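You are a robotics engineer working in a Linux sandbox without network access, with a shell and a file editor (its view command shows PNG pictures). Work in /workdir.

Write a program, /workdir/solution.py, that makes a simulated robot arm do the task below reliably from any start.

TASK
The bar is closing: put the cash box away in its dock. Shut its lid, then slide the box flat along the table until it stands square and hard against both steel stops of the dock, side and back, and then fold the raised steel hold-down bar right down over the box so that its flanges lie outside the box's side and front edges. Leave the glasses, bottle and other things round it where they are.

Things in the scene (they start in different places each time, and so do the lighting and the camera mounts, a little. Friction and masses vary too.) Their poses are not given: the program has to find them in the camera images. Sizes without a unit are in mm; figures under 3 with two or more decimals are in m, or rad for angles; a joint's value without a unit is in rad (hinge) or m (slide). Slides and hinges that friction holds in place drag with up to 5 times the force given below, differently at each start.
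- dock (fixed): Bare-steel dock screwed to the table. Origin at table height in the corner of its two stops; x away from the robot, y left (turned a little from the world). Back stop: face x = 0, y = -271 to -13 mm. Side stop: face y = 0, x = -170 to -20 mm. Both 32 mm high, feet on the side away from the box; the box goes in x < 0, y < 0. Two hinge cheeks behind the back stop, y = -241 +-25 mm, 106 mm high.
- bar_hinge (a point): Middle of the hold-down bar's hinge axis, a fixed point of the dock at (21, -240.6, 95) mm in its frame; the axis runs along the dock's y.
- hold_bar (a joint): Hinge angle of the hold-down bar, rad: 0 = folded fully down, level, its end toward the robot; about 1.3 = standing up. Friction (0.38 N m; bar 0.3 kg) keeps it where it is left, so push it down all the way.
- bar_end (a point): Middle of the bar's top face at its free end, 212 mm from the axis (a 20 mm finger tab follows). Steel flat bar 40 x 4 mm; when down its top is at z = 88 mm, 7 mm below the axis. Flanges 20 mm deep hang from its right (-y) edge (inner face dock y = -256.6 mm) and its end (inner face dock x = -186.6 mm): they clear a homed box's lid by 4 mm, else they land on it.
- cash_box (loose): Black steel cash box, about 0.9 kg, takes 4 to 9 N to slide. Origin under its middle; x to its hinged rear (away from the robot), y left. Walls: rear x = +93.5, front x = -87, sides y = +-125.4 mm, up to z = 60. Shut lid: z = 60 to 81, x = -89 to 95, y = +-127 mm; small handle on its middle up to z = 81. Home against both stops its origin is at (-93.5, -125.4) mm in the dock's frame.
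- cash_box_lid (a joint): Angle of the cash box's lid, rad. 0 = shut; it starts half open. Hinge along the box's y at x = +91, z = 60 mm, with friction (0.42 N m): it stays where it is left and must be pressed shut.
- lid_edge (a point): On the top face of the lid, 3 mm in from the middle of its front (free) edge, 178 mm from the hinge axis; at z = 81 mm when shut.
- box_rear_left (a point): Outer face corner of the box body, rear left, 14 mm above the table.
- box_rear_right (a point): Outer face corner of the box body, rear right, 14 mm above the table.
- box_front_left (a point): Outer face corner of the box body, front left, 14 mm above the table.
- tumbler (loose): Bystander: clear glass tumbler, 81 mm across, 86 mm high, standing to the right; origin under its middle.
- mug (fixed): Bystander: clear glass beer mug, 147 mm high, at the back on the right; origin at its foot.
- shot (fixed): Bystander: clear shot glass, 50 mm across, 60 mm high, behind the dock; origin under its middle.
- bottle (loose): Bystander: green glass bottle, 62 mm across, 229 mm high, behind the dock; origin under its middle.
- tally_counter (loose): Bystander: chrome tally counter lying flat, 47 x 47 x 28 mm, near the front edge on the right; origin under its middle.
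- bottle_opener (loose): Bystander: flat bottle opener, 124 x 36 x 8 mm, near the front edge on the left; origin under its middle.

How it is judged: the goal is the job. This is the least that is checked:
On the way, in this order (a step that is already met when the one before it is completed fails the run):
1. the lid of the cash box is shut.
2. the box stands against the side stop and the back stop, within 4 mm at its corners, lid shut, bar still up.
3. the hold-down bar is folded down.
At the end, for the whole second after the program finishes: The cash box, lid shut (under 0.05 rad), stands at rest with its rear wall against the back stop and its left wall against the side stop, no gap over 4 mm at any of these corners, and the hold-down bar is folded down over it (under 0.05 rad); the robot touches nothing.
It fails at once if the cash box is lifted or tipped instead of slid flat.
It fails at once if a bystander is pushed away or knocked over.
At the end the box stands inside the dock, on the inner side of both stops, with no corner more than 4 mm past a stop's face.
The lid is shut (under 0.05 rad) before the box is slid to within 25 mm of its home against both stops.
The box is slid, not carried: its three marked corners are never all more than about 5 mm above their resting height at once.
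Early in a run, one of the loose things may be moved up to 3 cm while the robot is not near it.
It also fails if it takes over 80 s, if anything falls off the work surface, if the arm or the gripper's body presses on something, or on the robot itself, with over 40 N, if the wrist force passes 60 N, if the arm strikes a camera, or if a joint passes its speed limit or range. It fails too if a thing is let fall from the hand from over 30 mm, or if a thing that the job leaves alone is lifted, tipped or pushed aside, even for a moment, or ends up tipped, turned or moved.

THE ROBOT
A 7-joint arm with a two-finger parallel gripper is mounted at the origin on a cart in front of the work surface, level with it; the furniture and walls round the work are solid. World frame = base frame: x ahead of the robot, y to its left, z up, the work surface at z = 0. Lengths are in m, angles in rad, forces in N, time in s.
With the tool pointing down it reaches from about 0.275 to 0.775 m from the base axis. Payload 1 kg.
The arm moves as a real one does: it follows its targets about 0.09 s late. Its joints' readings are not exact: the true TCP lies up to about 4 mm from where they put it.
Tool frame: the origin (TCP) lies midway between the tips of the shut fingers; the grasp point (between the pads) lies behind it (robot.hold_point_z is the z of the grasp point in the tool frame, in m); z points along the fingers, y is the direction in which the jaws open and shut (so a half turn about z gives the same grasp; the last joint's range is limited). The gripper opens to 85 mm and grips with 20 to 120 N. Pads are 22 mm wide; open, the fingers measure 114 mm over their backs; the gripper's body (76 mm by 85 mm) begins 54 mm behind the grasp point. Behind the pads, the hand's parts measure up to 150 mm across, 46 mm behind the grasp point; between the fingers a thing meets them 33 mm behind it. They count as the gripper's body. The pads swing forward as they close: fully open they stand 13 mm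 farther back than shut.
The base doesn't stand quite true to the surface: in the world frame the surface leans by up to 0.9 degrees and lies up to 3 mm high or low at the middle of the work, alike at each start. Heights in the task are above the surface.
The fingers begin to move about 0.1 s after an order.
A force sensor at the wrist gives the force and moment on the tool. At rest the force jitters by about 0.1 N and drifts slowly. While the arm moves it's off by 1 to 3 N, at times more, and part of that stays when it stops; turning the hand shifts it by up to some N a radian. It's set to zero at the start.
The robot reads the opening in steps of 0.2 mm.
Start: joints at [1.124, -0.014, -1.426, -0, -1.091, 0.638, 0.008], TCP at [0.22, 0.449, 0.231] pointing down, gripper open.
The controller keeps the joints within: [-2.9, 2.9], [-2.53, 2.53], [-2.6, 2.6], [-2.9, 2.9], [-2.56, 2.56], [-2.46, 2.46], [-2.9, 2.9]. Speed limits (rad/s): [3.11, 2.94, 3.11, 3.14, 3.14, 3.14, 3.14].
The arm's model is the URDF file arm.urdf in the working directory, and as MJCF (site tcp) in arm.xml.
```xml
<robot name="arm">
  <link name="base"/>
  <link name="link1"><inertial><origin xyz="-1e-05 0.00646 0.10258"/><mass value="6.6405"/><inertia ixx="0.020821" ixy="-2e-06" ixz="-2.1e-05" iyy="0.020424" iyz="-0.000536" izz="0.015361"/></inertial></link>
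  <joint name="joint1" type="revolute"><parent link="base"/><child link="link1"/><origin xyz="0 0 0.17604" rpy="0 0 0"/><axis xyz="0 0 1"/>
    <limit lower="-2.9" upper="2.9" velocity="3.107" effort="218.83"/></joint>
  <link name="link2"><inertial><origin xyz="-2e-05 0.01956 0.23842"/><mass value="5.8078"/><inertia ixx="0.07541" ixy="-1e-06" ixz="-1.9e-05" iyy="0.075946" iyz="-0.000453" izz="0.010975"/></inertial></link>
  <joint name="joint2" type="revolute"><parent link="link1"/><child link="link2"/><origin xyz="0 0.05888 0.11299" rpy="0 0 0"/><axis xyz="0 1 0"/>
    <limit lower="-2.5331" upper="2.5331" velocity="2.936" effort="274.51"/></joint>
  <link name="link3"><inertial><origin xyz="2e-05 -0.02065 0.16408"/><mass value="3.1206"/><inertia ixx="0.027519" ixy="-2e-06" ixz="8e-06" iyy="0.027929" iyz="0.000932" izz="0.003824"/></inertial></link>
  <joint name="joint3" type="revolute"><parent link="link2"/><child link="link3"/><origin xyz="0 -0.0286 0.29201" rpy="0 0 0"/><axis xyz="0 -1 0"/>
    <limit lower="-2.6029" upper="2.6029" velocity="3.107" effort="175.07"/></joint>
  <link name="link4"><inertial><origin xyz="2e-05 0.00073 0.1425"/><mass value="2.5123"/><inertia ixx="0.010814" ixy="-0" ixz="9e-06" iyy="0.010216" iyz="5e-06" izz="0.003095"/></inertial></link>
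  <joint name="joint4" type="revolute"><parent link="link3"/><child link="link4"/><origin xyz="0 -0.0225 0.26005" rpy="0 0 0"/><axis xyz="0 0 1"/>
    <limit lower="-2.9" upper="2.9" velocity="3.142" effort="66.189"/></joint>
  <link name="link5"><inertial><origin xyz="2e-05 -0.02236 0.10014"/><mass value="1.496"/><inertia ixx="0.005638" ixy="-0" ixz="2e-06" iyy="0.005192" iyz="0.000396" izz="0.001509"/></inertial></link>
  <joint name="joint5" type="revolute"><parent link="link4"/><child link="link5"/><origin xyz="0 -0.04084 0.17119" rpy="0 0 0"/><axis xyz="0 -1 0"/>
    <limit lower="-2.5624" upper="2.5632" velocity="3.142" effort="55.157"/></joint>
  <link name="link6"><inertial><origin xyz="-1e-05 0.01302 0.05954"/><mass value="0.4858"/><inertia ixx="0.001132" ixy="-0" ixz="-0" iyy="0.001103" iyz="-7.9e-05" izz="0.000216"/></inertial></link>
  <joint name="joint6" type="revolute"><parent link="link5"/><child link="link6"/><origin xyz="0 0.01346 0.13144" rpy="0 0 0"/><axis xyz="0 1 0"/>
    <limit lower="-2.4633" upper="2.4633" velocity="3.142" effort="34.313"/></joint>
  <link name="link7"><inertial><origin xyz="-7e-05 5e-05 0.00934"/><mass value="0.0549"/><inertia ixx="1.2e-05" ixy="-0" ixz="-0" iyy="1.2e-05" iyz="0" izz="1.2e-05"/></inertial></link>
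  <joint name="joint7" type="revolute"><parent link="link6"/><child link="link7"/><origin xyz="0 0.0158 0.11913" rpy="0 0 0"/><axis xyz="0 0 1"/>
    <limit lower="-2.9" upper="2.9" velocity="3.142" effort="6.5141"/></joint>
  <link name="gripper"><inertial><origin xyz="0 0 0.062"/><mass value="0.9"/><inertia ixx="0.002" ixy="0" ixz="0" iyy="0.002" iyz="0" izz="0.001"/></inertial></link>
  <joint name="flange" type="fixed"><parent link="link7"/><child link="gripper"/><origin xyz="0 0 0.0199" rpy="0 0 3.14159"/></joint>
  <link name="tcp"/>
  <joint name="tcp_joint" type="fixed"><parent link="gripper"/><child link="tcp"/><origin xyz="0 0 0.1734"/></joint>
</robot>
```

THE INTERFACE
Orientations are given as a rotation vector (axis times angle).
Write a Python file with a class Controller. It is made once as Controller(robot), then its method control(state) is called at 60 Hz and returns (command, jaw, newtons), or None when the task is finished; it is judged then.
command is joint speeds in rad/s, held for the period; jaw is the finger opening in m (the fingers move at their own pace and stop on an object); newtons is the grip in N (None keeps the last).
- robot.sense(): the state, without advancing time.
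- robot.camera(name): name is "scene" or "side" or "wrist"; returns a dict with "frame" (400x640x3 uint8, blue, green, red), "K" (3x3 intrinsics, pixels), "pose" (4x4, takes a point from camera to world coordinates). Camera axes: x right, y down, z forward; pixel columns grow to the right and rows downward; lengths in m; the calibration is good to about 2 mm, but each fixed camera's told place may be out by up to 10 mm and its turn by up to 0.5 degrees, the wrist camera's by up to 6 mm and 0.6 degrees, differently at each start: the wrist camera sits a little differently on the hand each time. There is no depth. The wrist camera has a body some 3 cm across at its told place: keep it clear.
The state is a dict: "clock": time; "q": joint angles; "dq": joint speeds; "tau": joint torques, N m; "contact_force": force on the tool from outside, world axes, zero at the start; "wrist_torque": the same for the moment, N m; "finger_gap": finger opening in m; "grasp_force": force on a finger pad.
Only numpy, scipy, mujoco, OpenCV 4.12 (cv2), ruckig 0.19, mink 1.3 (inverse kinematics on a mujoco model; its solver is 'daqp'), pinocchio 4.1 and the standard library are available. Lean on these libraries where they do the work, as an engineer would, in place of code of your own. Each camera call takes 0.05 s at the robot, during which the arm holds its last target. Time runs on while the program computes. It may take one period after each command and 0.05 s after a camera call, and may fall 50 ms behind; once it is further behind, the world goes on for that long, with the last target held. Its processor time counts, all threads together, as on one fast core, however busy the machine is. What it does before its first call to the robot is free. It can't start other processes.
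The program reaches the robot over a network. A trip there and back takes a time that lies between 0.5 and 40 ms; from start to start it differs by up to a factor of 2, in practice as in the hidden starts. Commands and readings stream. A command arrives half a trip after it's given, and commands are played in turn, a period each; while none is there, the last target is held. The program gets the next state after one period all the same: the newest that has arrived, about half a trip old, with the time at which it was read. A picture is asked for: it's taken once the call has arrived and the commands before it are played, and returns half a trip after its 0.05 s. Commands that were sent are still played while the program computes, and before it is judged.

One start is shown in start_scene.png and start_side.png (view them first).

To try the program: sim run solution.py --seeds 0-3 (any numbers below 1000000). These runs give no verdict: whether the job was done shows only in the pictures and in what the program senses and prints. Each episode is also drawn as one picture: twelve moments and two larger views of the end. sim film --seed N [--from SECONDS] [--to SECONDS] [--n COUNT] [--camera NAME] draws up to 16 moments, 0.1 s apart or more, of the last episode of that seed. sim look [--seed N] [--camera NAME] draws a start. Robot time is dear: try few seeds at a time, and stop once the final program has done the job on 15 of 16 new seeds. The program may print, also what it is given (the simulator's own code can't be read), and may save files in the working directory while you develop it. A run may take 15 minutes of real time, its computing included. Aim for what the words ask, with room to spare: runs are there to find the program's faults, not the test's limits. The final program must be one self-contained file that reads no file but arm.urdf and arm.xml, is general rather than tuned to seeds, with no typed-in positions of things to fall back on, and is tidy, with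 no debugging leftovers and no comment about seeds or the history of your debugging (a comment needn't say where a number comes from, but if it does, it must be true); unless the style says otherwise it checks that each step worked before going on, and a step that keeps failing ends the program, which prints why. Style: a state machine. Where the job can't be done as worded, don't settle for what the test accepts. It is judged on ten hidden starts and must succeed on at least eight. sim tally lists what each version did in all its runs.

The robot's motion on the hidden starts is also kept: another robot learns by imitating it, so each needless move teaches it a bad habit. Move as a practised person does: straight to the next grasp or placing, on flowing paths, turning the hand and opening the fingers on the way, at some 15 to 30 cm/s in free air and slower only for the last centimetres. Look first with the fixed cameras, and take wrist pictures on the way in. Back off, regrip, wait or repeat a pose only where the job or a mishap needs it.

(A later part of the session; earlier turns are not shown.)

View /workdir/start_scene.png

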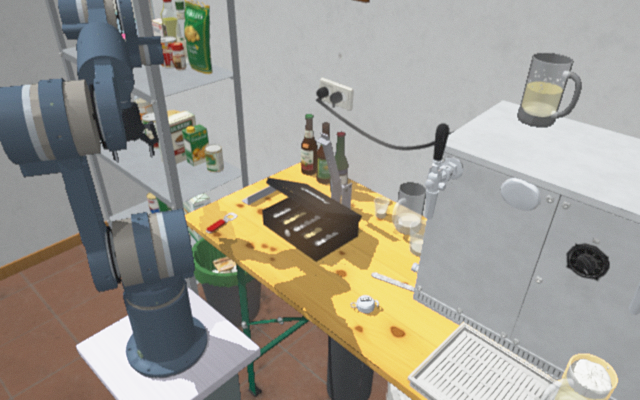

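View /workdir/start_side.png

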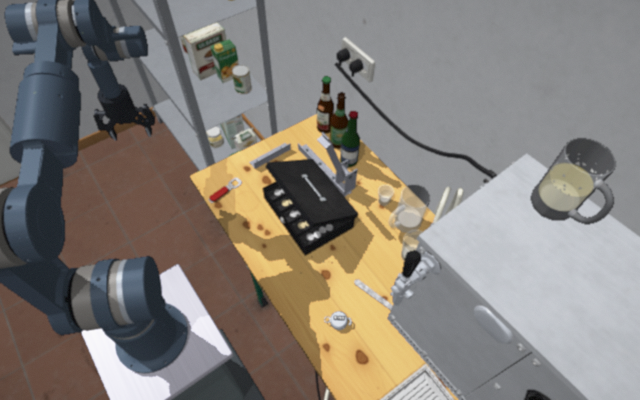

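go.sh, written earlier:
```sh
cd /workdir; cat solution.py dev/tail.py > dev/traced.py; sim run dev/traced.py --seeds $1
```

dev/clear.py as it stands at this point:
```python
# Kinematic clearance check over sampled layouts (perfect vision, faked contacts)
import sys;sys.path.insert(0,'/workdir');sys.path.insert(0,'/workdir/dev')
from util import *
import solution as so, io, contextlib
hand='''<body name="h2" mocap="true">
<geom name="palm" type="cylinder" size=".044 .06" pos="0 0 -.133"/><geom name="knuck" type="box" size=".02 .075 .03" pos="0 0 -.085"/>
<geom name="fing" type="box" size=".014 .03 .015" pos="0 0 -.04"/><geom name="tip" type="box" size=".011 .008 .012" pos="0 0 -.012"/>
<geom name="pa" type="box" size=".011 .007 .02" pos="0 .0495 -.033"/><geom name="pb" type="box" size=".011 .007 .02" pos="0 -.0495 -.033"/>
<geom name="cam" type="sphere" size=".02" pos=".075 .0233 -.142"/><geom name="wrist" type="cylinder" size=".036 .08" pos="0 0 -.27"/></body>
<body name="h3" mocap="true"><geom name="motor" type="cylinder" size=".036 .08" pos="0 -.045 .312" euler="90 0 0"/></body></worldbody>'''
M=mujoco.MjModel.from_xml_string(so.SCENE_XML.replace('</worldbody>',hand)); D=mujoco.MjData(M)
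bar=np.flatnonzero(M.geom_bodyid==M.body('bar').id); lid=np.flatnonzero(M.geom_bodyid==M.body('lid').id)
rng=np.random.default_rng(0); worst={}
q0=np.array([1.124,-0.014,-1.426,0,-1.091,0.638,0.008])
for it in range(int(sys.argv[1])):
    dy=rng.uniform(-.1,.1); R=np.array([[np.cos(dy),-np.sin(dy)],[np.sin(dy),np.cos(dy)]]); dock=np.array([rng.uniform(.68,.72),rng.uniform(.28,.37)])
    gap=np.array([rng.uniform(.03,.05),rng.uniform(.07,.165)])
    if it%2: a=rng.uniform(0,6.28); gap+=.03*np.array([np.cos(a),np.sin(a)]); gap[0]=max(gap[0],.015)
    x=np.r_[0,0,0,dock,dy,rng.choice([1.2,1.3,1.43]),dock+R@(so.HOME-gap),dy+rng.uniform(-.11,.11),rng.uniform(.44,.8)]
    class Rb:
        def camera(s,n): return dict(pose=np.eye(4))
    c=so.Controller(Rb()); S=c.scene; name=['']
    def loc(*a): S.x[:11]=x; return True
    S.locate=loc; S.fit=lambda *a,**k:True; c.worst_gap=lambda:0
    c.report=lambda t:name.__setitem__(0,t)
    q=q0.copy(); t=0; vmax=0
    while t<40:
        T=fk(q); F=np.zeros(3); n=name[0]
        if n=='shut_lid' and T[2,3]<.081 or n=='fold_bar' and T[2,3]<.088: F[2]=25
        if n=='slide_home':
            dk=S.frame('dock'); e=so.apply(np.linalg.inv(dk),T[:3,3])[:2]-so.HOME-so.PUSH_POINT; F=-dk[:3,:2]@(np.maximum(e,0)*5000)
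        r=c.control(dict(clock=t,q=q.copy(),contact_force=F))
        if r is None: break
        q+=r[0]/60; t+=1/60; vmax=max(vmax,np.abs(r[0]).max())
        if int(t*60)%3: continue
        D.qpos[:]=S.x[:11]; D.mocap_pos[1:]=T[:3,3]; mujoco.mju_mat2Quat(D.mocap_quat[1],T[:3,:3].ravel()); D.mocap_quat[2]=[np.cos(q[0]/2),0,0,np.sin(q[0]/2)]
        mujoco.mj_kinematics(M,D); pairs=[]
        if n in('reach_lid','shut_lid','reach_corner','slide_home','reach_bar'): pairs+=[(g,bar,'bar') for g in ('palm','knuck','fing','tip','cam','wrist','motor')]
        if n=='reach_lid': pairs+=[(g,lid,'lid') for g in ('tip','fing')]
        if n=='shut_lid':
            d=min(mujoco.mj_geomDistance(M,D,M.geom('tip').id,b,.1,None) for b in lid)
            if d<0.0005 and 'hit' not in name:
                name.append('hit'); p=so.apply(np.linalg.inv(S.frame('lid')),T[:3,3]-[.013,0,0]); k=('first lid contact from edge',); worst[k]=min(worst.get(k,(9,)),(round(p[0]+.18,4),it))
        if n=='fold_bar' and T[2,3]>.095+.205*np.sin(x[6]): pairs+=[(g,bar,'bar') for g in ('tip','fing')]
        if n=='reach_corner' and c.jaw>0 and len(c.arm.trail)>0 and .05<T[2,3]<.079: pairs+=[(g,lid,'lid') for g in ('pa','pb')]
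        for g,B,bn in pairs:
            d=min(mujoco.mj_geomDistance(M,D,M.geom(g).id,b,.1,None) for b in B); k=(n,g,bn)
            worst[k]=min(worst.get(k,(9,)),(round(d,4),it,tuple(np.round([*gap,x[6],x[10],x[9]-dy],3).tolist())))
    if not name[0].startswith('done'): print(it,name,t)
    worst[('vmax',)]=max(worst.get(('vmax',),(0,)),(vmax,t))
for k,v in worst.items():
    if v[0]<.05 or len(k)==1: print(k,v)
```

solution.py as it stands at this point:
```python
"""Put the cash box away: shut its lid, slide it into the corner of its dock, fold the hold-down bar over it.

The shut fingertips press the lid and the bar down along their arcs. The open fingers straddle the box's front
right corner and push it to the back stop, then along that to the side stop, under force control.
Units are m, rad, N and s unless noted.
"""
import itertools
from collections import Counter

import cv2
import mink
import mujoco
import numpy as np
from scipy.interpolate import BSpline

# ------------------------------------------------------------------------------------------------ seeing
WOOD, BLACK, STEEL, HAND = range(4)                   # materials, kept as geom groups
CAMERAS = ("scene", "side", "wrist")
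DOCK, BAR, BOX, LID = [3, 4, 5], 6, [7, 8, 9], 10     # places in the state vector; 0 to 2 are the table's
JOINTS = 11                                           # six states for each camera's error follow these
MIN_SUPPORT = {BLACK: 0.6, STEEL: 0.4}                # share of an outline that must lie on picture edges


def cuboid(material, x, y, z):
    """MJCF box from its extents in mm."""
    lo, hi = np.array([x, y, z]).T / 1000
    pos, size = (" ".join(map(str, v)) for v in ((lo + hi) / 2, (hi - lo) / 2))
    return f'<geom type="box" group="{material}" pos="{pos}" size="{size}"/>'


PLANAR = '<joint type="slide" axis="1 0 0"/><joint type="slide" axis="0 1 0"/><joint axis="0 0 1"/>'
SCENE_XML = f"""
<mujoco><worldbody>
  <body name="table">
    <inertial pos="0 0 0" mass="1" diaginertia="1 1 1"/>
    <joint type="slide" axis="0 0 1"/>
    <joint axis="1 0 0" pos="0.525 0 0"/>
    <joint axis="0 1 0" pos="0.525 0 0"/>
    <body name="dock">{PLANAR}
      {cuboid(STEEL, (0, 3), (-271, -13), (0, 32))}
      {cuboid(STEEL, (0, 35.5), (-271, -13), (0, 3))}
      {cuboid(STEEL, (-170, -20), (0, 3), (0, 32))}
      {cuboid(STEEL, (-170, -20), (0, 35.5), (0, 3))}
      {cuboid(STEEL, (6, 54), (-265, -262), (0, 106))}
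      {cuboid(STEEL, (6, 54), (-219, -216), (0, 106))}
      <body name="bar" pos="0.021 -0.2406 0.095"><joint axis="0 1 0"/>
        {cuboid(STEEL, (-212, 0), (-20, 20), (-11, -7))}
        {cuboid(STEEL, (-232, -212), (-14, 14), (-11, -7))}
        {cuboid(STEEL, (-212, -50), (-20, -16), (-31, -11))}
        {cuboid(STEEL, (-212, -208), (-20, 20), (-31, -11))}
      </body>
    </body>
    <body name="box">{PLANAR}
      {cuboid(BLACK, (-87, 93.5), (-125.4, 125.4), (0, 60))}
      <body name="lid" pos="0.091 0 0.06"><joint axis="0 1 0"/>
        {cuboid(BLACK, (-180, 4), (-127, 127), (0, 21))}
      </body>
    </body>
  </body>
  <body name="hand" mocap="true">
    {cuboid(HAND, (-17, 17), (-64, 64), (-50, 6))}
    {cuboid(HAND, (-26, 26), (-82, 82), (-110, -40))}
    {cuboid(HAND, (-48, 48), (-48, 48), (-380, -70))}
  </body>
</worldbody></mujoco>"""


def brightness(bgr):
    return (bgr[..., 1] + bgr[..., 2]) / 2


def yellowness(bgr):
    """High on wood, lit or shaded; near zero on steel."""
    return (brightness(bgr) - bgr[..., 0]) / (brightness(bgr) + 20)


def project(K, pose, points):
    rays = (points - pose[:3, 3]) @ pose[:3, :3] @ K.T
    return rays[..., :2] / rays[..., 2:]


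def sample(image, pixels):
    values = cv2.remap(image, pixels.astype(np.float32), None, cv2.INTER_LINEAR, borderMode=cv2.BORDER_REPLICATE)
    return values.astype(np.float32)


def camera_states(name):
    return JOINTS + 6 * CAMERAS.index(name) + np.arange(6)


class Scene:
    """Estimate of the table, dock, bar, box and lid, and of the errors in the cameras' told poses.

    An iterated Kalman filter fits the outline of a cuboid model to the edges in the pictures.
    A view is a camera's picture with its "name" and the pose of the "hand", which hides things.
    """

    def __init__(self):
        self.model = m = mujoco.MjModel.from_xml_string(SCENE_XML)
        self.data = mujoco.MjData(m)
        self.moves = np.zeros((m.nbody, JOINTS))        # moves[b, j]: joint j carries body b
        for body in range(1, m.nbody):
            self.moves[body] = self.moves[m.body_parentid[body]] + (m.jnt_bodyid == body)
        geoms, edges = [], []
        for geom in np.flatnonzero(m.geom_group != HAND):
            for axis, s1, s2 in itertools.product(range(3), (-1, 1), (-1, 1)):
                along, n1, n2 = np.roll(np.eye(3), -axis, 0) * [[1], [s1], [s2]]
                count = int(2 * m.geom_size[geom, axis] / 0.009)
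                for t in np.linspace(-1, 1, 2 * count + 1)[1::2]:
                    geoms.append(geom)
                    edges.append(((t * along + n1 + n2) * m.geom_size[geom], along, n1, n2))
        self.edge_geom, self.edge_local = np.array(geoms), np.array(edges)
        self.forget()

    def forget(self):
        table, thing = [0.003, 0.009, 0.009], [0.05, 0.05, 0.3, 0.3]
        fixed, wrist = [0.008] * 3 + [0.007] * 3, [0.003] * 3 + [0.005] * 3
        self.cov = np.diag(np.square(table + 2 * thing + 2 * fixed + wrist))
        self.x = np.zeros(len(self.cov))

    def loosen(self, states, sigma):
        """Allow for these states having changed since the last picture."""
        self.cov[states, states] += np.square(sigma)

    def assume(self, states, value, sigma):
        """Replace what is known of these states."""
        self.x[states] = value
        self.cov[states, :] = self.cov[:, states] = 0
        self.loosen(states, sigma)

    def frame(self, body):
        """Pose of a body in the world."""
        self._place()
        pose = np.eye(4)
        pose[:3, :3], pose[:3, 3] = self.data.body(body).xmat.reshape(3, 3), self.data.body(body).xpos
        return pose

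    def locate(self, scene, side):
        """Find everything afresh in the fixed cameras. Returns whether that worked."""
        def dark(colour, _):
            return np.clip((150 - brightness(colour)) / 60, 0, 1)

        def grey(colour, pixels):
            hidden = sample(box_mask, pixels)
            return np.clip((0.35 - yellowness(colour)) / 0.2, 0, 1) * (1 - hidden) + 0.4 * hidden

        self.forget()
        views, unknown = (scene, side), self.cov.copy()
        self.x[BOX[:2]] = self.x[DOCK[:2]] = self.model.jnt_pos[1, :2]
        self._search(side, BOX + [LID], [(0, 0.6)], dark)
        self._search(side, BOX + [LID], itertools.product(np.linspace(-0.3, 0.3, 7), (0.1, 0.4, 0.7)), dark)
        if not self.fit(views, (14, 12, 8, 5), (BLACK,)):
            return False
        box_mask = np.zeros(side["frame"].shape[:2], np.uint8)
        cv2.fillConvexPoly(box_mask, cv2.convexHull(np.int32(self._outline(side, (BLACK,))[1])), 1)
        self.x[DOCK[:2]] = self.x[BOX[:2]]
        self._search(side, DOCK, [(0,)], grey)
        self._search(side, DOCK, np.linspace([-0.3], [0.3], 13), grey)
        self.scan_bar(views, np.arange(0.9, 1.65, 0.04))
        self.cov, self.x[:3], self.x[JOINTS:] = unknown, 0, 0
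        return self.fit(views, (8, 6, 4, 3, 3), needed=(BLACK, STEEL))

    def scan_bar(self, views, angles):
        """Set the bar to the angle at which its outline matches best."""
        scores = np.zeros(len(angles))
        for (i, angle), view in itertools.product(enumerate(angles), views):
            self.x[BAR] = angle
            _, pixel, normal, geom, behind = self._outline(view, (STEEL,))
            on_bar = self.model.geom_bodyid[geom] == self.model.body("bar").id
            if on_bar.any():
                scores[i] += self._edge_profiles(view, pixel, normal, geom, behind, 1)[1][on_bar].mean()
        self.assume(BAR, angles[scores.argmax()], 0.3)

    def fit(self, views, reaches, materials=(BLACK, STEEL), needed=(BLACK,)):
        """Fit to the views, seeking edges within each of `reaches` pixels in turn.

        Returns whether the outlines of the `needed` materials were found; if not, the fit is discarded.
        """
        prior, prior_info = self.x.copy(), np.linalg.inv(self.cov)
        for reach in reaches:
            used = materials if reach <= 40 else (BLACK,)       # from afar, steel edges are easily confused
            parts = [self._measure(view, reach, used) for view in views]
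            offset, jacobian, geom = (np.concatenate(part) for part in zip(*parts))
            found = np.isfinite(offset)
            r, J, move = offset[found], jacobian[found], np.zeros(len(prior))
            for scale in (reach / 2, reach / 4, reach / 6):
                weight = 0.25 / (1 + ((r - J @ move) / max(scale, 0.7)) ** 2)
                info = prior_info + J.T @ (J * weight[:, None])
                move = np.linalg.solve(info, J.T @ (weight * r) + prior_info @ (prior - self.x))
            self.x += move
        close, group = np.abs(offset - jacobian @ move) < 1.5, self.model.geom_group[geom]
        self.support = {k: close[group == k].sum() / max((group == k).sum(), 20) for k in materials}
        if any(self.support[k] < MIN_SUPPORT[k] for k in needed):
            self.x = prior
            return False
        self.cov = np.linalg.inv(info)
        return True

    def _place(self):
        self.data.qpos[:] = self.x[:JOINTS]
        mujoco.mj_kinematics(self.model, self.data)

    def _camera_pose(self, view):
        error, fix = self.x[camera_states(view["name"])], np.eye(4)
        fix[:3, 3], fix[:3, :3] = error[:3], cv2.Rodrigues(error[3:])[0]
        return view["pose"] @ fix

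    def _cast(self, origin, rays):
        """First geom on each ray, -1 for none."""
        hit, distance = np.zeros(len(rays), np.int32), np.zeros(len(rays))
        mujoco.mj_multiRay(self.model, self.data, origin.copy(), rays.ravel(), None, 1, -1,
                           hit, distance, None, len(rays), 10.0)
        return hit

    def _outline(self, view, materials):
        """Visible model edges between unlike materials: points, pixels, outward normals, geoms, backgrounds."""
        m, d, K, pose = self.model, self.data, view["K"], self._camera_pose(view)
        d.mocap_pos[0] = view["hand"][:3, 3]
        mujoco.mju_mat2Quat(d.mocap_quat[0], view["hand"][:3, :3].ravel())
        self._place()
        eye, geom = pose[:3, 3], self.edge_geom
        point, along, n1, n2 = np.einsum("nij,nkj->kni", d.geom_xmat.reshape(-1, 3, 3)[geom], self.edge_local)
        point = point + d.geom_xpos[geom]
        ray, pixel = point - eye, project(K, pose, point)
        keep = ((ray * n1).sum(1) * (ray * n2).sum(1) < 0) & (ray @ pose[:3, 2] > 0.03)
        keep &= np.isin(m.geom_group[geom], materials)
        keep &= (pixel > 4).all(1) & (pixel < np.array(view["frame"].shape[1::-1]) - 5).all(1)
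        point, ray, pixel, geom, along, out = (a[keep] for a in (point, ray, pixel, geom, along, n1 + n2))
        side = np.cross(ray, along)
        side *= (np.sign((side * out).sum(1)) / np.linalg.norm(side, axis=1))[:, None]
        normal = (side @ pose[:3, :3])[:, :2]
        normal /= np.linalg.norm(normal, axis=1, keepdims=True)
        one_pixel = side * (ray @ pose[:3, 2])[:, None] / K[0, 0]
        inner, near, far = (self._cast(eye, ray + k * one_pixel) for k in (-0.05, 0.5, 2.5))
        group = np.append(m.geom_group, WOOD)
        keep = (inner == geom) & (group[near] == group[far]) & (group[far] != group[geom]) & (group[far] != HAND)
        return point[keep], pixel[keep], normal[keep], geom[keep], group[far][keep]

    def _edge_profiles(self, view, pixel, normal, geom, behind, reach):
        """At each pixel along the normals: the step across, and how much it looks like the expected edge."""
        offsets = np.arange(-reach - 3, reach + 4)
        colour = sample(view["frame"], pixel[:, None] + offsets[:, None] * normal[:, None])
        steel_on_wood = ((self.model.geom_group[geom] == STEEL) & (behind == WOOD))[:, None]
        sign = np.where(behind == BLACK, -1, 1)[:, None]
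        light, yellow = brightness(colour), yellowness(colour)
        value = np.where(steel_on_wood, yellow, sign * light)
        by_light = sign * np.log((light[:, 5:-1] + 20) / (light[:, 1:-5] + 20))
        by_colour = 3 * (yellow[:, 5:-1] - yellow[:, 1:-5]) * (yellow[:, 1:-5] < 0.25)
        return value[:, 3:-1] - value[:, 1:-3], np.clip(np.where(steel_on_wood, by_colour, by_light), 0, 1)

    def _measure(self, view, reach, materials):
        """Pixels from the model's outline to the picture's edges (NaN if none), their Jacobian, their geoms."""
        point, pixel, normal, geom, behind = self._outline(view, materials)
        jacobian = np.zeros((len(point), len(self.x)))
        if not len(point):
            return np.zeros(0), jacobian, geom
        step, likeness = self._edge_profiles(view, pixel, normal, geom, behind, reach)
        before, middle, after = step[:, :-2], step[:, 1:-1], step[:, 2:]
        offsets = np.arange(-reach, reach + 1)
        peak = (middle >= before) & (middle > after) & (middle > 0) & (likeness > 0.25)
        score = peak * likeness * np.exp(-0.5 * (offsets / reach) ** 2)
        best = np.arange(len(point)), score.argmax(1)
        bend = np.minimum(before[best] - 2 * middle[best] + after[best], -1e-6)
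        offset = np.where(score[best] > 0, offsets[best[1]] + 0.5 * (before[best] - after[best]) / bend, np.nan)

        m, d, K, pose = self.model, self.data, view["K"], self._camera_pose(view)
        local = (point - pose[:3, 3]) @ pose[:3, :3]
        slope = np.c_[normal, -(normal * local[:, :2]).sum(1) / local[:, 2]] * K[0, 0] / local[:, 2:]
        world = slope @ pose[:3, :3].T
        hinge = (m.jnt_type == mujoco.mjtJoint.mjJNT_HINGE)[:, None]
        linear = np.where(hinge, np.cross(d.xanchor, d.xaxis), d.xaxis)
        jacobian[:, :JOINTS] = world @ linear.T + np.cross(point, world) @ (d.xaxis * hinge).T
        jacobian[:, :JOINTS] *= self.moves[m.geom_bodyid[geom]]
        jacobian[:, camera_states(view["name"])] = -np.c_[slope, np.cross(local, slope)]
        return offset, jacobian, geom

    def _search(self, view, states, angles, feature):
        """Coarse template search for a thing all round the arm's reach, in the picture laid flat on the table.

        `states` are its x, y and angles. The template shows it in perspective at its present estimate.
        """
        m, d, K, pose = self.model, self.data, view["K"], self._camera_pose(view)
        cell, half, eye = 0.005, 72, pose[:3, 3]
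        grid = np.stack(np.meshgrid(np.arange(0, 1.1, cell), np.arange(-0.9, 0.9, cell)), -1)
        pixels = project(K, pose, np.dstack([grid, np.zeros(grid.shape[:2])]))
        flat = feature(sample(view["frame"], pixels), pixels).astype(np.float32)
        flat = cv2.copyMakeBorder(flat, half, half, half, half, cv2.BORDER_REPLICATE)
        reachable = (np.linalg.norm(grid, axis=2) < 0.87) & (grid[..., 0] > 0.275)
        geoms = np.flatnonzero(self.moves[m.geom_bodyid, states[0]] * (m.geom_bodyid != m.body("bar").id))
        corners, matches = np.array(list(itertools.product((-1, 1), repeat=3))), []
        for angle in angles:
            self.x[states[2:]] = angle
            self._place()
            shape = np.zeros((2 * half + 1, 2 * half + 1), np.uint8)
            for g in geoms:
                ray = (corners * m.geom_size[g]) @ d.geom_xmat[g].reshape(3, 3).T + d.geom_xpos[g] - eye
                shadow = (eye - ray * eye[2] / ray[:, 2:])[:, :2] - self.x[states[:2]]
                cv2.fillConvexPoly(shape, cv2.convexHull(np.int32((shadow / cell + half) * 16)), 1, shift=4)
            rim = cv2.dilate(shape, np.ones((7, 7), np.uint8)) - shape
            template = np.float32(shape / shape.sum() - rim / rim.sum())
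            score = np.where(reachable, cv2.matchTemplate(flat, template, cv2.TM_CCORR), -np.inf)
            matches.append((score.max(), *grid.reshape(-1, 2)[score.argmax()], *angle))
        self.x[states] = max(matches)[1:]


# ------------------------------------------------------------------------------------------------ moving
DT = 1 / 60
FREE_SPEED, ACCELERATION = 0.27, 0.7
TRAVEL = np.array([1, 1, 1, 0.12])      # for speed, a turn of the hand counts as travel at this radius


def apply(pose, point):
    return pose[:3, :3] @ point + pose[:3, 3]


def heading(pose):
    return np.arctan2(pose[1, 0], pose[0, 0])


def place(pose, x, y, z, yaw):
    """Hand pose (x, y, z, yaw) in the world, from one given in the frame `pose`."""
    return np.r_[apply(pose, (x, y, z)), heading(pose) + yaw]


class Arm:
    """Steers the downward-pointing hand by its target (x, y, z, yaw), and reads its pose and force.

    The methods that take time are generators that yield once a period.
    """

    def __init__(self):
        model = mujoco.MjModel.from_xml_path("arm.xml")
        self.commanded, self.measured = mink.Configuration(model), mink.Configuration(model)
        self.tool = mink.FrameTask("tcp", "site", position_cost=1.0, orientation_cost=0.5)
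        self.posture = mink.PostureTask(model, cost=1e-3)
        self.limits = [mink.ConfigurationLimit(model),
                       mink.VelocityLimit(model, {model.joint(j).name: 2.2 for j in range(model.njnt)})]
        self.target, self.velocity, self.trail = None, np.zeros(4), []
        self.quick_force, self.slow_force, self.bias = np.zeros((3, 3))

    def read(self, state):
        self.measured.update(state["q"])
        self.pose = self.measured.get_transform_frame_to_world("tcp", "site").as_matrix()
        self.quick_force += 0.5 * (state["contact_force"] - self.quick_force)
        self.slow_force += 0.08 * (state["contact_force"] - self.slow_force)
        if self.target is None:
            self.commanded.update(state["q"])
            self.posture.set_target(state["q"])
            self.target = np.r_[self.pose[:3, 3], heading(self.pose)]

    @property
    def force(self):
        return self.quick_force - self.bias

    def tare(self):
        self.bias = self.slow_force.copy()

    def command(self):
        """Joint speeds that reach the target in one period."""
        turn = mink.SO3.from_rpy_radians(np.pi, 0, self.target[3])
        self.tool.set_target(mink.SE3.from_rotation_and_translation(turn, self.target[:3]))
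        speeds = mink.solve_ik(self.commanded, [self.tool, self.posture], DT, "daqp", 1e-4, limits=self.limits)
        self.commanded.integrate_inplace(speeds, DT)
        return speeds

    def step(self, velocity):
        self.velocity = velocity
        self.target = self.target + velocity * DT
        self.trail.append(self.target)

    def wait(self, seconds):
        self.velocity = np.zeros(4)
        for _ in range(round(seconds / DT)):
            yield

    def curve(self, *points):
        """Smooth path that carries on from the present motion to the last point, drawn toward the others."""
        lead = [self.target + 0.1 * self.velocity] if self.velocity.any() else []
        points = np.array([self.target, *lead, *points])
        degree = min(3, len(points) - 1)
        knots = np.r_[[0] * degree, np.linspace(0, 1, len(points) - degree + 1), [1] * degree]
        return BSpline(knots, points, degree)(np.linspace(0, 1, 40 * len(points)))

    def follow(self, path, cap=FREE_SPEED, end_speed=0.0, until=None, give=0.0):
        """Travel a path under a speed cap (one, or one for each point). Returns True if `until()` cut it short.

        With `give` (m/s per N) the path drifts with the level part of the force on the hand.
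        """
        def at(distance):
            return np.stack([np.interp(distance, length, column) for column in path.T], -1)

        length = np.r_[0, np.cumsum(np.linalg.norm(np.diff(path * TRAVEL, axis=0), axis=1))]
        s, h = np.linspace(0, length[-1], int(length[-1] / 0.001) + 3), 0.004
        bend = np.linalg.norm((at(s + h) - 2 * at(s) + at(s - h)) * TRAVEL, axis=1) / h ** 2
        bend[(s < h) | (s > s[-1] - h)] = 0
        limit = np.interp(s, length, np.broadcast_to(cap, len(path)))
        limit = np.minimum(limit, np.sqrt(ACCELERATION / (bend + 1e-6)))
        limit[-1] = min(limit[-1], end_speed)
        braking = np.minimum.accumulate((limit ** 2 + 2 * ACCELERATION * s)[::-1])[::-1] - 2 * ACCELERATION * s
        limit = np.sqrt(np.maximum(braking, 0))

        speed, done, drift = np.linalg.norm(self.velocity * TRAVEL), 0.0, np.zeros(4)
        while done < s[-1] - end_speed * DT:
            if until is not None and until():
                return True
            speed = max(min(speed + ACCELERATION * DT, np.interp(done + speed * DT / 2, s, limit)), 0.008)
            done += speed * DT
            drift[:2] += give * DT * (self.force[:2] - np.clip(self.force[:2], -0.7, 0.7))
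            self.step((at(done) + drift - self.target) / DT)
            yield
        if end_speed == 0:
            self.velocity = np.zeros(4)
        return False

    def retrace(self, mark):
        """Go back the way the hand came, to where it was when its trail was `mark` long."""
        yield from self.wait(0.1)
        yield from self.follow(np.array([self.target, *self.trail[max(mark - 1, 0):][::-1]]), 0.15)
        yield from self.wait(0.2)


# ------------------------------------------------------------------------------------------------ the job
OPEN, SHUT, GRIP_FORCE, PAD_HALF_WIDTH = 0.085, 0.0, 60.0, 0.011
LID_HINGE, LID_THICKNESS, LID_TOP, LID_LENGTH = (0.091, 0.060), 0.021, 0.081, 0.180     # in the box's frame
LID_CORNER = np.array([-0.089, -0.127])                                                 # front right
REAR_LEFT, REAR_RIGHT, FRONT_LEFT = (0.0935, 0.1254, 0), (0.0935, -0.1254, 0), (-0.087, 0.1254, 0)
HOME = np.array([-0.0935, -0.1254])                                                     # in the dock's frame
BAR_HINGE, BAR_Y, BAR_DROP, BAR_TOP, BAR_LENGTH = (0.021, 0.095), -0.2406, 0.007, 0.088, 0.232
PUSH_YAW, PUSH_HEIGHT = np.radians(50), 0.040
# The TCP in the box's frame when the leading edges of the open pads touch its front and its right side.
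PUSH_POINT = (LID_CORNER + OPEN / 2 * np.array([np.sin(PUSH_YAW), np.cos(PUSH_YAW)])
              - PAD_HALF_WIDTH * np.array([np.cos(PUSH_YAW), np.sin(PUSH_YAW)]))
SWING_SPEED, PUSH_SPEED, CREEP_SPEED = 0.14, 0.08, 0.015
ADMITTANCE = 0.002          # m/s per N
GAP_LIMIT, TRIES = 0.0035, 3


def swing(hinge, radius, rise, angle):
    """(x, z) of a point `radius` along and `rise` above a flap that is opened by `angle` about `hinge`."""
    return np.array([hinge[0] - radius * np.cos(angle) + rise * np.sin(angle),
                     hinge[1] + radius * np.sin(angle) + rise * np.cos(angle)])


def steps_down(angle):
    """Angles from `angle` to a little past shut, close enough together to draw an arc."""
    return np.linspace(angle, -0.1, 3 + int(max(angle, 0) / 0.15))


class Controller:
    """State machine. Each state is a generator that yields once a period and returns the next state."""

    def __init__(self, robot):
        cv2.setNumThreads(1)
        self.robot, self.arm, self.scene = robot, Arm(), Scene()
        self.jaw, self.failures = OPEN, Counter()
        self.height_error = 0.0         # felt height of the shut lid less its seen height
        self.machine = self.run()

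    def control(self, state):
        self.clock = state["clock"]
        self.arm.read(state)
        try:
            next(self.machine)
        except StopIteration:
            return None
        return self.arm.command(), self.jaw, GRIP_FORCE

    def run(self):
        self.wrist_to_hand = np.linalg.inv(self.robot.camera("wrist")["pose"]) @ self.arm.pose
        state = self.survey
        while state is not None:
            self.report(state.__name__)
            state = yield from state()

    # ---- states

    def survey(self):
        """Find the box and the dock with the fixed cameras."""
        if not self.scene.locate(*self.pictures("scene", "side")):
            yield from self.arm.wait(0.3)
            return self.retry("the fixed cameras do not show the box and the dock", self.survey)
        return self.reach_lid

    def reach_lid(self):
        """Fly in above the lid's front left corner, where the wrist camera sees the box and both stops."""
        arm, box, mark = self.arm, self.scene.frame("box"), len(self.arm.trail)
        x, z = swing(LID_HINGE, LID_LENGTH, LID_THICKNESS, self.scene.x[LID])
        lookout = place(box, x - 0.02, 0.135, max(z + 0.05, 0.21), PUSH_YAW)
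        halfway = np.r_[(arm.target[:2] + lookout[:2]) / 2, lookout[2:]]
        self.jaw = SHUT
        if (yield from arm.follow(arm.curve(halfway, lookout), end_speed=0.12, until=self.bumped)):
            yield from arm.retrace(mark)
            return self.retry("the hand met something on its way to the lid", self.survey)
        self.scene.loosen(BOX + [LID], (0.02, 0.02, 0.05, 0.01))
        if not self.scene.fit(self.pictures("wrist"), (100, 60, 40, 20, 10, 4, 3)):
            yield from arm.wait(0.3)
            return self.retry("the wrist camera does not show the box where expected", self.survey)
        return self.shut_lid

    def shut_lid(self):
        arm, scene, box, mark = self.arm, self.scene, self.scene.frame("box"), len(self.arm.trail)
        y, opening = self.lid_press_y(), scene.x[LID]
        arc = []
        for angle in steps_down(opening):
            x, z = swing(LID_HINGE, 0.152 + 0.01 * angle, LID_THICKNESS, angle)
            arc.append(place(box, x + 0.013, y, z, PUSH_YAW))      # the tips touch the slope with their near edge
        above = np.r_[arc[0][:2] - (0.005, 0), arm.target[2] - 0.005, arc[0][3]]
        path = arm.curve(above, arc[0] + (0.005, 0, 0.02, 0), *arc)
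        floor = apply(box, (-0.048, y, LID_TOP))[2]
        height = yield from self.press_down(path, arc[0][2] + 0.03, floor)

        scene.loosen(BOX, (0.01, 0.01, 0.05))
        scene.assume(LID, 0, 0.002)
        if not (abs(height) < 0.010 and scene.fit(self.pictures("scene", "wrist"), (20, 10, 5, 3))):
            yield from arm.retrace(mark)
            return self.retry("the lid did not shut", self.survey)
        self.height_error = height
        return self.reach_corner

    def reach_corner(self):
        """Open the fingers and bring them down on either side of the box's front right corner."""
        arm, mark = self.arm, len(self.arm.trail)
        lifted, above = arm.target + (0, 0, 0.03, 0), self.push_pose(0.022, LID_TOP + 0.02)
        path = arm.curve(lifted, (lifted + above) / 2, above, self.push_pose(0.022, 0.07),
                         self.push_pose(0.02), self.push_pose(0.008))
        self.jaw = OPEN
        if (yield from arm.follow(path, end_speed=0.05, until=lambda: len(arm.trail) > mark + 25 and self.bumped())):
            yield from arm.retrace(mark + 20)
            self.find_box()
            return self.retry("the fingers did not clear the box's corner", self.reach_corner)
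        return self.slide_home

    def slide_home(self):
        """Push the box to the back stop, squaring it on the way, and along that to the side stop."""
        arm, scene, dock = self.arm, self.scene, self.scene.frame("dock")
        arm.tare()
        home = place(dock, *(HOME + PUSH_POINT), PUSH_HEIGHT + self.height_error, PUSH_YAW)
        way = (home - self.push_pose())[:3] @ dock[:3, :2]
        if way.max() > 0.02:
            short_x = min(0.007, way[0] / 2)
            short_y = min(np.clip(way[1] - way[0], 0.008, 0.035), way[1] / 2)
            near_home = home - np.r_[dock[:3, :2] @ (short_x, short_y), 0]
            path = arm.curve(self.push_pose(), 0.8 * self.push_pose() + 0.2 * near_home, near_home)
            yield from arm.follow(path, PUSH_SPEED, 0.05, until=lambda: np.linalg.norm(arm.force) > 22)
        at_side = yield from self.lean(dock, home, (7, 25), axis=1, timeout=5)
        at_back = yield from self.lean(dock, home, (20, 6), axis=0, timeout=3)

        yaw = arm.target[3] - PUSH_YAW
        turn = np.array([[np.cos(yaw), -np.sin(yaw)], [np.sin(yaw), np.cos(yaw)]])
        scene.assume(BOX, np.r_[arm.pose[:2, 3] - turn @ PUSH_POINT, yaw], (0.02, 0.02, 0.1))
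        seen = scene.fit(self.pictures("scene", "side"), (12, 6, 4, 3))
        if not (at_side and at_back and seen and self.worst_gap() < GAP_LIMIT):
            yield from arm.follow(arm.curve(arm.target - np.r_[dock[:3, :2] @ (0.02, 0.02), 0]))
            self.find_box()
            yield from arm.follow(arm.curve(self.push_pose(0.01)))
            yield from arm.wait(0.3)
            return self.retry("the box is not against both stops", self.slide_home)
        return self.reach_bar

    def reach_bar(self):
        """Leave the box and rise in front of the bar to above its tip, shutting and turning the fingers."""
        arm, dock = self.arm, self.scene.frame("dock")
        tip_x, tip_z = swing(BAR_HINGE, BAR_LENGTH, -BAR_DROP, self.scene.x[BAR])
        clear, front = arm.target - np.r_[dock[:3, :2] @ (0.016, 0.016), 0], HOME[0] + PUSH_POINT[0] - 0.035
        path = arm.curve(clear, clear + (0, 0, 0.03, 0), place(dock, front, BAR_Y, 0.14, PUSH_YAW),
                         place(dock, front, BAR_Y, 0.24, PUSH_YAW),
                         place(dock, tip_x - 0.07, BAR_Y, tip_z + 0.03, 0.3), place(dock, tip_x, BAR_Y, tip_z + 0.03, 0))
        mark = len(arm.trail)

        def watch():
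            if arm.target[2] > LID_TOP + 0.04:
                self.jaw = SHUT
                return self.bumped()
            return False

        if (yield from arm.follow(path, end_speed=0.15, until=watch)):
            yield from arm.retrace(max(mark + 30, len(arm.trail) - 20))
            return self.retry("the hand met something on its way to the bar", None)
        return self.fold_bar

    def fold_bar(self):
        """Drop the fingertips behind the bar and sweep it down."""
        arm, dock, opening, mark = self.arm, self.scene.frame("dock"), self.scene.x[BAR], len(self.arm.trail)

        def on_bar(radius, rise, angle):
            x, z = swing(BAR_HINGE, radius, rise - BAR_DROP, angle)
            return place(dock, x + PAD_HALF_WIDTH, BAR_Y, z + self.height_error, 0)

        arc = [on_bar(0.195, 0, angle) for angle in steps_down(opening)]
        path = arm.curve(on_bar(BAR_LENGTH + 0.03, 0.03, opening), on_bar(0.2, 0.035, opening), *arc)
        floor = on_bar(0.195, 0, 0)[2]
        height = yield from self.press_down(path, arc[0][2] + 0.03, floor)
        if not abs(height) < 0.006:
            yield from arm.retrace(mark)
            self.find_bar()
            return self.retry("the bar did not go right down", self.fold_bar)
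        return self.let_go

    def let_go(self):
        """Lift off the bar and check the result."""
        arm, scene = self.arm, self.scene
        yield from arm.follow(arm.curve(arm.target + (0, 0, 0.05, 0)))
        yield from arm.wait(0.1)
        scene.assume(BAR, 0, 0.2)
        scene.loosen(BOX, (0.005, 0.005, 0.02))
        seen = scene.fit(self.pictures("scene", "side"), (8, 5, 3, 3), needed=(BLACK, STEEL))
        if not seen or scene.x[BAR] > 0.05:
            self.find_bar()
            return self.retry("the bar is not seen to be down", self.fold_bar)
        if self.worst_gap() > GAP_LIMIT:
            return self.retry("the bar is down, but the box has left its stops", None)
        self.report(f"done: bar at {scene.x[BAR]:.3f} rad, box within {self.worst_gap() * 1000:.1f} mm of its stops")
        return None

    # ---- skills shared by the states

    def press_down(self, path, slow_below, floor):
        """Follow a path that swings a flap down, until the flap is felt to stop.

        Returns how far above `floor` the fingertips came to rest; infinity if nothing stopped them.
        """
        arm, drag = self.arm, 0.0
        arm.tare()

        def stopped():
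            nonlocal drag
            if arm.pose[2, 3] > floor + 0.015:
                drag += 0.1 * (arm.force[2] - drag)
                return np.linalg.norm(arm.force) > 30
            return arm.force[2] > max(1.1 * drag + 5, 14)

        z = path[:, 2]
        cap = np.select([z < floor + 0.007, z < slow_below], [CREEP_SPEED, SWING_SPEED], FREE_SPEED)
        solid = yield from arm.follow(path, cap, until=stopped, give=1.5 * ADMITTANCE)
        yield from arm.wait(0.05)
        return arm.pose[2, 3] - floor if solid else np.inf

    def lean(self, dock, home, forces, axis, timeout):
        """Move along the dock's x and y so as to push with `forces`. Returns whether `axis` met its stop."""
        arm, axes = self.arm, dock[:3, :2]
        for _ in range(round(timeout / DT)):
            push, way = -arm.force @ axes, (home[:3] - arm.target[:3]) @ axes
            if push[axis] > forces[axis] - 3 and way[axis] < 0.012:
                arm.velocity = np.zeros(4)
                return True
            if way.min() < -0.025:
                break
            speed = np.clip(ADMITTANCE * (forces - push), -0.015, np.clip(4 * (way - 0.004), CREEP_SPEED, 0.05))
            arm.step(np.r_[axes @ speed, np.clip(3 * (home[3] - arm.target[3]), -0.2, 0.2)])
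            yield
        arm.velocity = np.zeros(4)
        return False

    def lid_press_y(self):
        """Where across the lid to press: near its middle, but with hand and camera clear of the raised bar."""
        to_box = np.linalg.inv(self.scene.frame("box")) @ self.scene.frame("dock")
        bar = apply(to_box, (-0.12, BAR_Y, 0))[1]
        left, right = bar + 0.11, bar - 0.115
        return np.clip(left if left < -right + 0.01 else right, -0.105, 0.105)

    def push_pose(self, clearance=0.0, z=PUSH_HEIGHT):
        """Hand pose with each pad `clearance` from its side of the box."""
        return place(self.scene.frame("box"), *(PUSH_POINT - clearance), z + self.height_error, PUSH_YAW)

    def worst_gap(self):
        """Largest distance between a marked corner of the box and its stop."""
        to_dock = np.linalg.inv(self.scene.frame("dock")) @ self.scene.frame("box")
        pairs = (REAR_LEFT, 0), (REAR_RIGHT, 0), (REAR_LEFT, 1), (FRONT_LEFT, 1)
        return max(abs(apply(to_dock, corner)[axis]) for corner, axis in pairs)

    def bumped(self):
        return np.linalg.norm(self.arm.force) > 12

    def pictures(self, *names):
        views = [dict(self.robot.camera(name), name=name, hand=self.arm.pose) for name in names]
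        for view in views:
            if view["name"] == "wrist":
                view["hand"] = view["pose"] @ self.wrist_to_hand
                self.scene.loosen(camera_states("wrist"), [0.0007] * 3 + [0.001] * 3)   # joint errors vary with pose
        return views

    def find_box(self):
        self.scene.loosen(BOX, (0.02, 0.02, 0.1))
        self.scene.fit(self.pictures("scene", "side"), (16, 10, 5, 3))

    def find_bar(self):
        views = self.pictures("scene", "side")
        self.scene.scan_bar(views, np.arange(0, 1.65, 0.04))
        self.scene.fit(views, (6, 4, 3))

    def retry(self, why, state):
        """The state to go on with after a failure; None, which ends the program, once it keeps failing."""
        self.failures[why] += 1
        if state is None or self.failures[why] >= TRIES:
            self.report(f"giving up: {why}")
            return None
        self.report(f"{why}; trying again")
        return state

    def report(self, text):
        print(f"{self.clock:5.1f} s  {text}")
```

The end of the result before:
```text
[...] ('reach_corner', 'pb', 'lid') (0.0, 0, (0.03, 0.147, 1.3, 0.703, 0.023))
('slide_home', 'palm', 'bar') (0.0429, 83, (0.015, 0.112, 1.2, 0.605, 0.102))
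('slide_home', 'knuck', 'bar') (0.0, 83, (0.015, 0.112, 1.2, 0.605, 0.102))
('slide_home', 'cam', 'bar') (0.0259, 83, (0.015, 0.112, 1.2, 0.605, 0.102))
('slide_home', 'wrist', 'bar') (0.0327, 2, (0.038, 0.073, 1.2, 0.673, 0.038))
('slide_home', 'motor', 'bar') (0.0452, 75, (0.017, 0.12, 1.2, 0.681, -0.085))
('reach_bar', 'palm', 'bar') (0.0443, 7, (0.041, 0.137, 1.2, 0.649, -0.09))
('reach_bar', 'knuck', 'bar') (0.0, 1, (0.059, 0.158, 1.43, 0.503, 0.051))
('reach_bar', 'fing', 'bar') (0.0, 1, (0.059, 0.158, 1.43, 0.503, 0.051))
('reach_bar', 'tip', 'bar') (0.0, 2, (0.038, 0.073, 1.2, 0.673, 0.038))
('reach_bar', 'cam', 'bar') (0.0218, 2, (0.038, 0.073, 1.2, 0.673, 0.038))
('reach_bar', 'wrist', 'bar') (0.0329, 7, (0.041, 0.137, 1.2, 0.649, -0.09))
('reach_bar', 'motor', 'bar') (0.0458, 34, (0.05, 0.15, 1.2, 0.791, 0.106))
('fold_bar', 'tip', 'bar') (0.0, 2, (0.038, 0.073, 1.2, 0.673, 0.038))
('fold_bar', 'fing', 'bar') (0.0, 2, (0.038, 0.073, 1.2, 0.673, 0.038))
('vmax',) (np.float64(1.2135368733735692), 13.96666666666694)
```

```bash
cd /workdir; python - <<'E'
s=open('dev/clear.py').read()
s=s.replace("rng=np","""import itertools
G=np.array([p for p in itertools.product(np.linspace(-1,1,13),repeat=3) if np.abs(p).max()==1])
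def dist(M,D,a,b,mx,_):
    if M.geom_type[a]!=6: return mujoco.mj_geomDistance(M,D,a,b,mx,None)
    p=(G*M.geom_size[a])@D.geom_xmat[a].reshape(3,3).T+D.geom_xpos[a]
    q=np.abs((p-D.geom_xpos[b])@D.geom_xmat[b].reshape(3,3))-M.geom_size[b]
    return float((np.linalg.norm(np.maximum(q,0),axis=1)+np.minimum(q.max(1),0)).min())
rng=np""").replace("min(mujoco.mj_geomDistance(","min(dist(")
open('dev/clear.py','w').write(s)
E
python dev/clear.py 120
```

```text
('reach_lid', 'knuck', 'bar') (0.0376, 67, (0.034, 0.18, 1.2, 0.654, 0.002))
('shut_lid', 'palm', 'bar') (0.0311, 77, (0.018, 0.146, 1.3, 0.679, -0.08))
('shut_lid', 'knuck', 'bar') (0.0081, 37, (0.02, 0.14, 1.3, 0.696, -0.101))
('shut_lid', 'fing', 'bar') (0.0339, 103, (0.015, 0.174, 1.3, 0.762, 0.07))
('shut_lid', 'cam', 'bar') (0.0274, 6, (0.035, 0.153, 1.2, 0.494, -0.036))
('first lid contact from edge',) (np.float64(0.018), 29)
('reach_corner', 'palm', 'bar') (0.0392, 75, (0.017, 0.12, 1.2, 0.681, -0.085))
('reach_corner', 'knuck', 'bar') (0.0346, 83, (0.015, 0.112, 1.2, 0.605, 0.102))
('reach_corner', 'cam', 'bar') (0.0196, 75, (0.017, 0.12, 1.2, 0.681, -0.085))
('reach_corner', 'wrist', 'bar') (0.0498, 75, (0.017, 0.12, 1.2, 0.681, -0.085))
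('reach_corner', 'pa', 'lid') (0.0194, 59, (0.021, 0.166, 1.43, 0.54, -0.045))
('reach_corner', 'pb', 'lid') (0.0194, 59, (0.021, 0.166, 1.43, 0.54, -0.045))
('slide_home', 'palm', 'bar') (0.0429, 83, (0.015, 0.112, 1.2, 0.605, 0.102))
('slide_home', 'knuck', 'bar') (0.0446, 2, (0.038, 0.073, 1.2, 0.673, 0.038))
('slide_home', 'cam', 'bar') (0.0259, 83, (0.015, 0.112, 1.2, 0.605, 0.102))
('slide_home', 'wrist', 'bar') (0.0327, 2, (0.038, 0.073, 1.2, 0.673, 0.038))
('slide_home', 'motor', 'bar') (0.0452, 75, (0.017, 0.12, 1.2, 0.681, -0.085))
('reach_bar', 'palm', 'bar') (0.0443, 7, (0.041, 0.137, 1.2, 0.649, -0.09))
('reach_bar', 'knuck', 'bar') (0.0374, 7, (0.041, 0.137, 1.2, 0.649, -0.09))
('reach_bar', 'tip', 'bar') (0.0293, 1, (0.059, 0.158, 1.43, 0.503, 0.051))
('reach_bar', 'cam', 'bar') (0.0218, 2, (0.038, 0.073, 1.2, 0.673, 0.038))
('reach_bar', 'wrist', 'bar') (0.0329, 7, (0.041, 0.137, 1.2, 0.649, -0.09))
('reach_bar', 'motor', 'bar') (0.0458, 34, (0.05, 0.15, 1.2, 0.791, 0.106))
('fold_bar', 'tip', 'bar') (0.0209, 2, (0.038, 0.073, 1.2, 0.673, 0.038))
('fold_bar', 'fing', 'bar') (0.0255, 1, (0.059, 0.158, 1.43, 0.503, 0.051))
('vmax',) (np.float64(1.2135368733735692), 13.96666666666694)
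```

```bash
cd /workdir; python - <<'E'
s=open('solution.py').read()
s=s.replace('''        above = np.r_[arc[0][:2] - (0.005, 0), arm.target[2] - 0.005, arc[0][3]]
        path = arm.curve(above, arc[0] + (0.005, 0, 0.02, 0), *arc)
''','''        above = np.r_[arc[0][:2], arm.target[2] - 0.005, arc[0][3]]
        across = 0.25 * arm.target + 0.75 * above
        across[0] -= 0.2 * abs(above[1] - arm.target[1])            # a long way across bows out round the bar
        path = arm.curve(across, above, arc[0] + (0.005, 0, 0.02, 0), *arc)
''')
open('solution.py','w').write(s)
E
python dev/clear.py 120 | grep -E "lid"; bash dev/go.sh 0,1,3,10 || bash dev/go.sh 0-1
```

```text
('reach_lid', 'knuck', 'bar') (0.0376, 67, (0.034, 0.18, 1.2, 0.654, 0.002))
('shut_lid', 'palm', 'bar') (0.0393, 75, (0.017, 0.12, 1.2, 0.681, -0.085))
('shut_lid', 'knuck', 'bar') (0.0136, 75, (0.017, 0.12, 1.2, 0.681, -0.085))
('shut_lid', 'cam', 'bar') (0.0285, 91, (0.015, 0.127, 1.43, 0.591, 0.105))
('first lid contact from edge',) (np.float64(0.0182), 78)
('reach_corner', 'pa', 'lid') (0.0195, 20, (0.05, 0.144, 1.2, 0.751, -0.051))
('reach_corner', 'pb', 'lid') (0.0195, 32, (0.046, 0.146, 1.43, 0.521, 0.065))
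('slide_home', 'palm', 'bar') (0.0429, 83, (0.015, 0.112, 1.2, 0.605, 0.102))
('slide_home', 'knuck', 'bar') (0.0446, 3, (0.032, 0.111, 1.2, 0.58, 0.041))
('slide_home', 'cam', 'bar') (0.0259, 83, (0.015, 0.112, 1.2, 0.605, 0.102))
('slide_home', 'wrist', 'bar') (0.0327, 3, (0.032, 0.111, 1.2, 0.58, 0.041))
('slide_home', 'motor', 'bar') (0.0452, 75, (0.017, 0.12, 1.2, 0.681, -0.085))
seed 0: ran (4.53 s, 0.28 s of it while the program computed)
  peaks (forces smoothed over 0.04 s; joint_speed as a share of its limit): {'wrist_N': 1.37, 'joint_speed': 0.18}
  printed:
            fit scsi True 38ms [0.97 0.79] dock [ 0.7    0.299 -0.081  1.409] box [ 0.557  0.11  -0.035  0.617] gap [33.2 74.8] 0.045
            fit wr False 23ms [0.5  0.97] dock [ 0.7    0.299 -0.081  1.409] box [ 0.557  0.11  -0.035  0.617] gap [33.2 74.8] 0.045
      2.2 s  the wrist camera does not show the box where expected; trying again
            fit scsi True 32ms [0.98 0.78] dock [ 0.699  0.299 -0.081  1.409] box [ 0.556  0.109 -0.032  0.621] gap [33.2 75. ] 0.049
            fit wr False 19ms [0.51 0.97] dock [ 0.699  0.299 -0.081  1.409] box [ 0.556  0.109 -0.032  0.621] gap [33.2 75. ] 0.049
      2.7 s  the wrist camera does not show the box where expected; trying again
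            fit scsi True 31ms [0.98 0.79] dock [ 0.699  0.299 -0.081  1.408] box [ 0.556  0.11  -0.032  0.621] gap [33.4 74.9] 0.049
            fit wr False 15ms [0.49 0.97] dock [ 0.699  0.299 -0.081  1.408] box [ 0.556  0.11  -0.032  0.621] gap [33.4 74.9] 0.049
      3.2 s  giving up: the wrist camera does not show the box where expected
            log data/run_1799223291239374439.pkl
seed 1: ran (16.29 s, 0.1 s of it while the program computed)
  peaks (forces smoothed over 0.04 s; joint_speed as a share of its limit): {'wrist_N': 31.98, 'joint_speed': 0.35}
  printed:
            fit scsi True 39ms [0.95 0.8 ] dock [0.708 0.354 0.075 1.231] box [0.591 0.088 0.052 0.615] gap [ 43.8 130.9] -0.023
            fit wr True 27ms [1.   0.88] dock [0.691 0.342 0.075 1.241] box [0.575 0.078 0.057 0.615] gap [ 41.7 129.7] -0.017
            4.6 press height 4.1 mm [-4.3  2.4 28.8]
            fit scwr True 19ms [1.   0.93] dock [0.691 0.342 0.075 1.236] box [0.574 0.078 0.061 0.   ] gap [ 42.4 129.5] -0.013
            8.7 lean True [1.  1.8] [ -6.1 -23.1   4.7]
            9.2 lean True [0.1 2.5] [-16.6  -8.2  11. ]
            fit scsi True 31ms [0.9  0.57] dock [0.691 0.342 0.075 1.237] box [ 0.606  0.209  0.075 -0.   ] gap [1.4 1.5] 0.001
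            14.2 press height -0.4 mm [-1.7 -1.8 19.9]
            fit scsi True 32ms [0.99 0.8 ] dock [ 0.691  0.342  0.074 -0.01 ] box [ 0.604  0.207  0.086 -0.   ] gap [3.7 3. ] 0.012
     14.9 s  giving up: the bar is down, but the box has left its stops
            log data/run_1799223310133017421.pkl
seed 3: ran (16.29 s, 0.12 s of it while the program computed)
  peaks (forces smoothed over 0.04 s; joint_speed as a share of its limit): {'wrist_N': 34.75, 'joint_speed': 0.35}
  printed:
            fit scsi True 38ms [0.95 0.77] dock [0.698 0.3   0.007 1.253] box [ 0.562  0.042 -0.055  0.673] gap [ 44.3 131.4] -0.063
            fit wr True 15ms [1.   0.87] dock [0.687 0.288 0.01  1.255] box [ 0.551  0.032 -0.055  0.672] gap [ 44.9 129.1] -0.066
            4.7 press height 3.4 mm [-5.6 -1.  35.3]
            fit scwr True 27ms [1.   0.93] dock [0.687 0.288 0.01  1.25 ] box [ 0.552  0.032 -0.05   0.   ] gap [ 44.1 129. ] -0.060
            8.8 lean True [3.  2.1] [ -6.9 -22.4   4.5]
            9.1 lean True [2.9 2.5] [-17.5 -12.7  11.4]
            fit scsi True 31ms [0.94 0.56] dock [0.687 0.288 0.009 1.251] box [ 0.594  0.16   0.01  -0.   ] gap [0.4 1.6] 0.000
            14.2 press height -0.2 mm [-3.2  4.3 26.2]
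            fit scsi True 31ms [0.91 0.87] dock [ 0.687  0.288  0.01  -0.006] box [ 0.592  0.157  0.02  -0.   ] gap [2.9 4.7] 0.010
     14.9 s  giving up: the bar is down, but the box has left its stops
            log data/run_1799223309437679409.pkl
seed 10: ran (17.08 s, 0.1 s of it while the program computed)
  peaks (forces smoothed over 0.04 s; joint_speed as a share of its limit): {'wrist_N': 39.6, 'joint_speed': 0.32}
  printed:
            fit scsi True 35ms [0.95 0.8 ] dock [ 0.711  0.304 -0.057  1.399] box [0.562 0.024 0.012 0.582] gap [ 39.4 162.4] 0.068
            fit wr True 19ms [1.   0.94] dock [ 0.699  0.287 -0.058  1.403] box [0.551 0.008 0.014 0.58 ] gap [ 38.4 161.5] 0.072
            4.4 press height 5.0 mm [-5.9  1.4 36.7]
            fit scwr True 23ms [1.   0.97] dock [ 0.699  0.287 -0.058  1.4  ] box [0.551 0.008 0.02  0.   ] gap [ 38.4 161.6] 0.078
            9.0 lean True [1.7 2.3] [ -7.9 -21.6   5. ]
            9.6 lean True [-2.   3.2] [-17.8  -4.3   7.1]
            fit scsi True 31ms [0.92 0.62] dock [ 0.699  0.287 -0.058  1.401] box [ 0.597  0.166 -0.055 -0.   ] gap [1.3 1.4] 0.004
            15.0 press height -0.4 mm [-1.8 -2.2 16.6]
            fit scsi True 31ms [0.94 0.85] dock [ 0.7    0.287 -0.058 -0.   ] box [ 0.595  0.163 -0.043 -0.   ] gap [3.5 3.8] 0.015
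     15.7 s  giving up: the bar is down, but the box has left its stops
            log data/run_1799223311253431785.pkl
seed 0 drawn, picture: /workdir/pics/film_20_0.png
seed 1 drawn, picture: /workdir/pics/film_20_1.png
seed 3 drawn, picture: /workdir/pics/film_20_3.png
seed 10 drawn, picture: /workdir/pics/film_20_10.png
4 run
```

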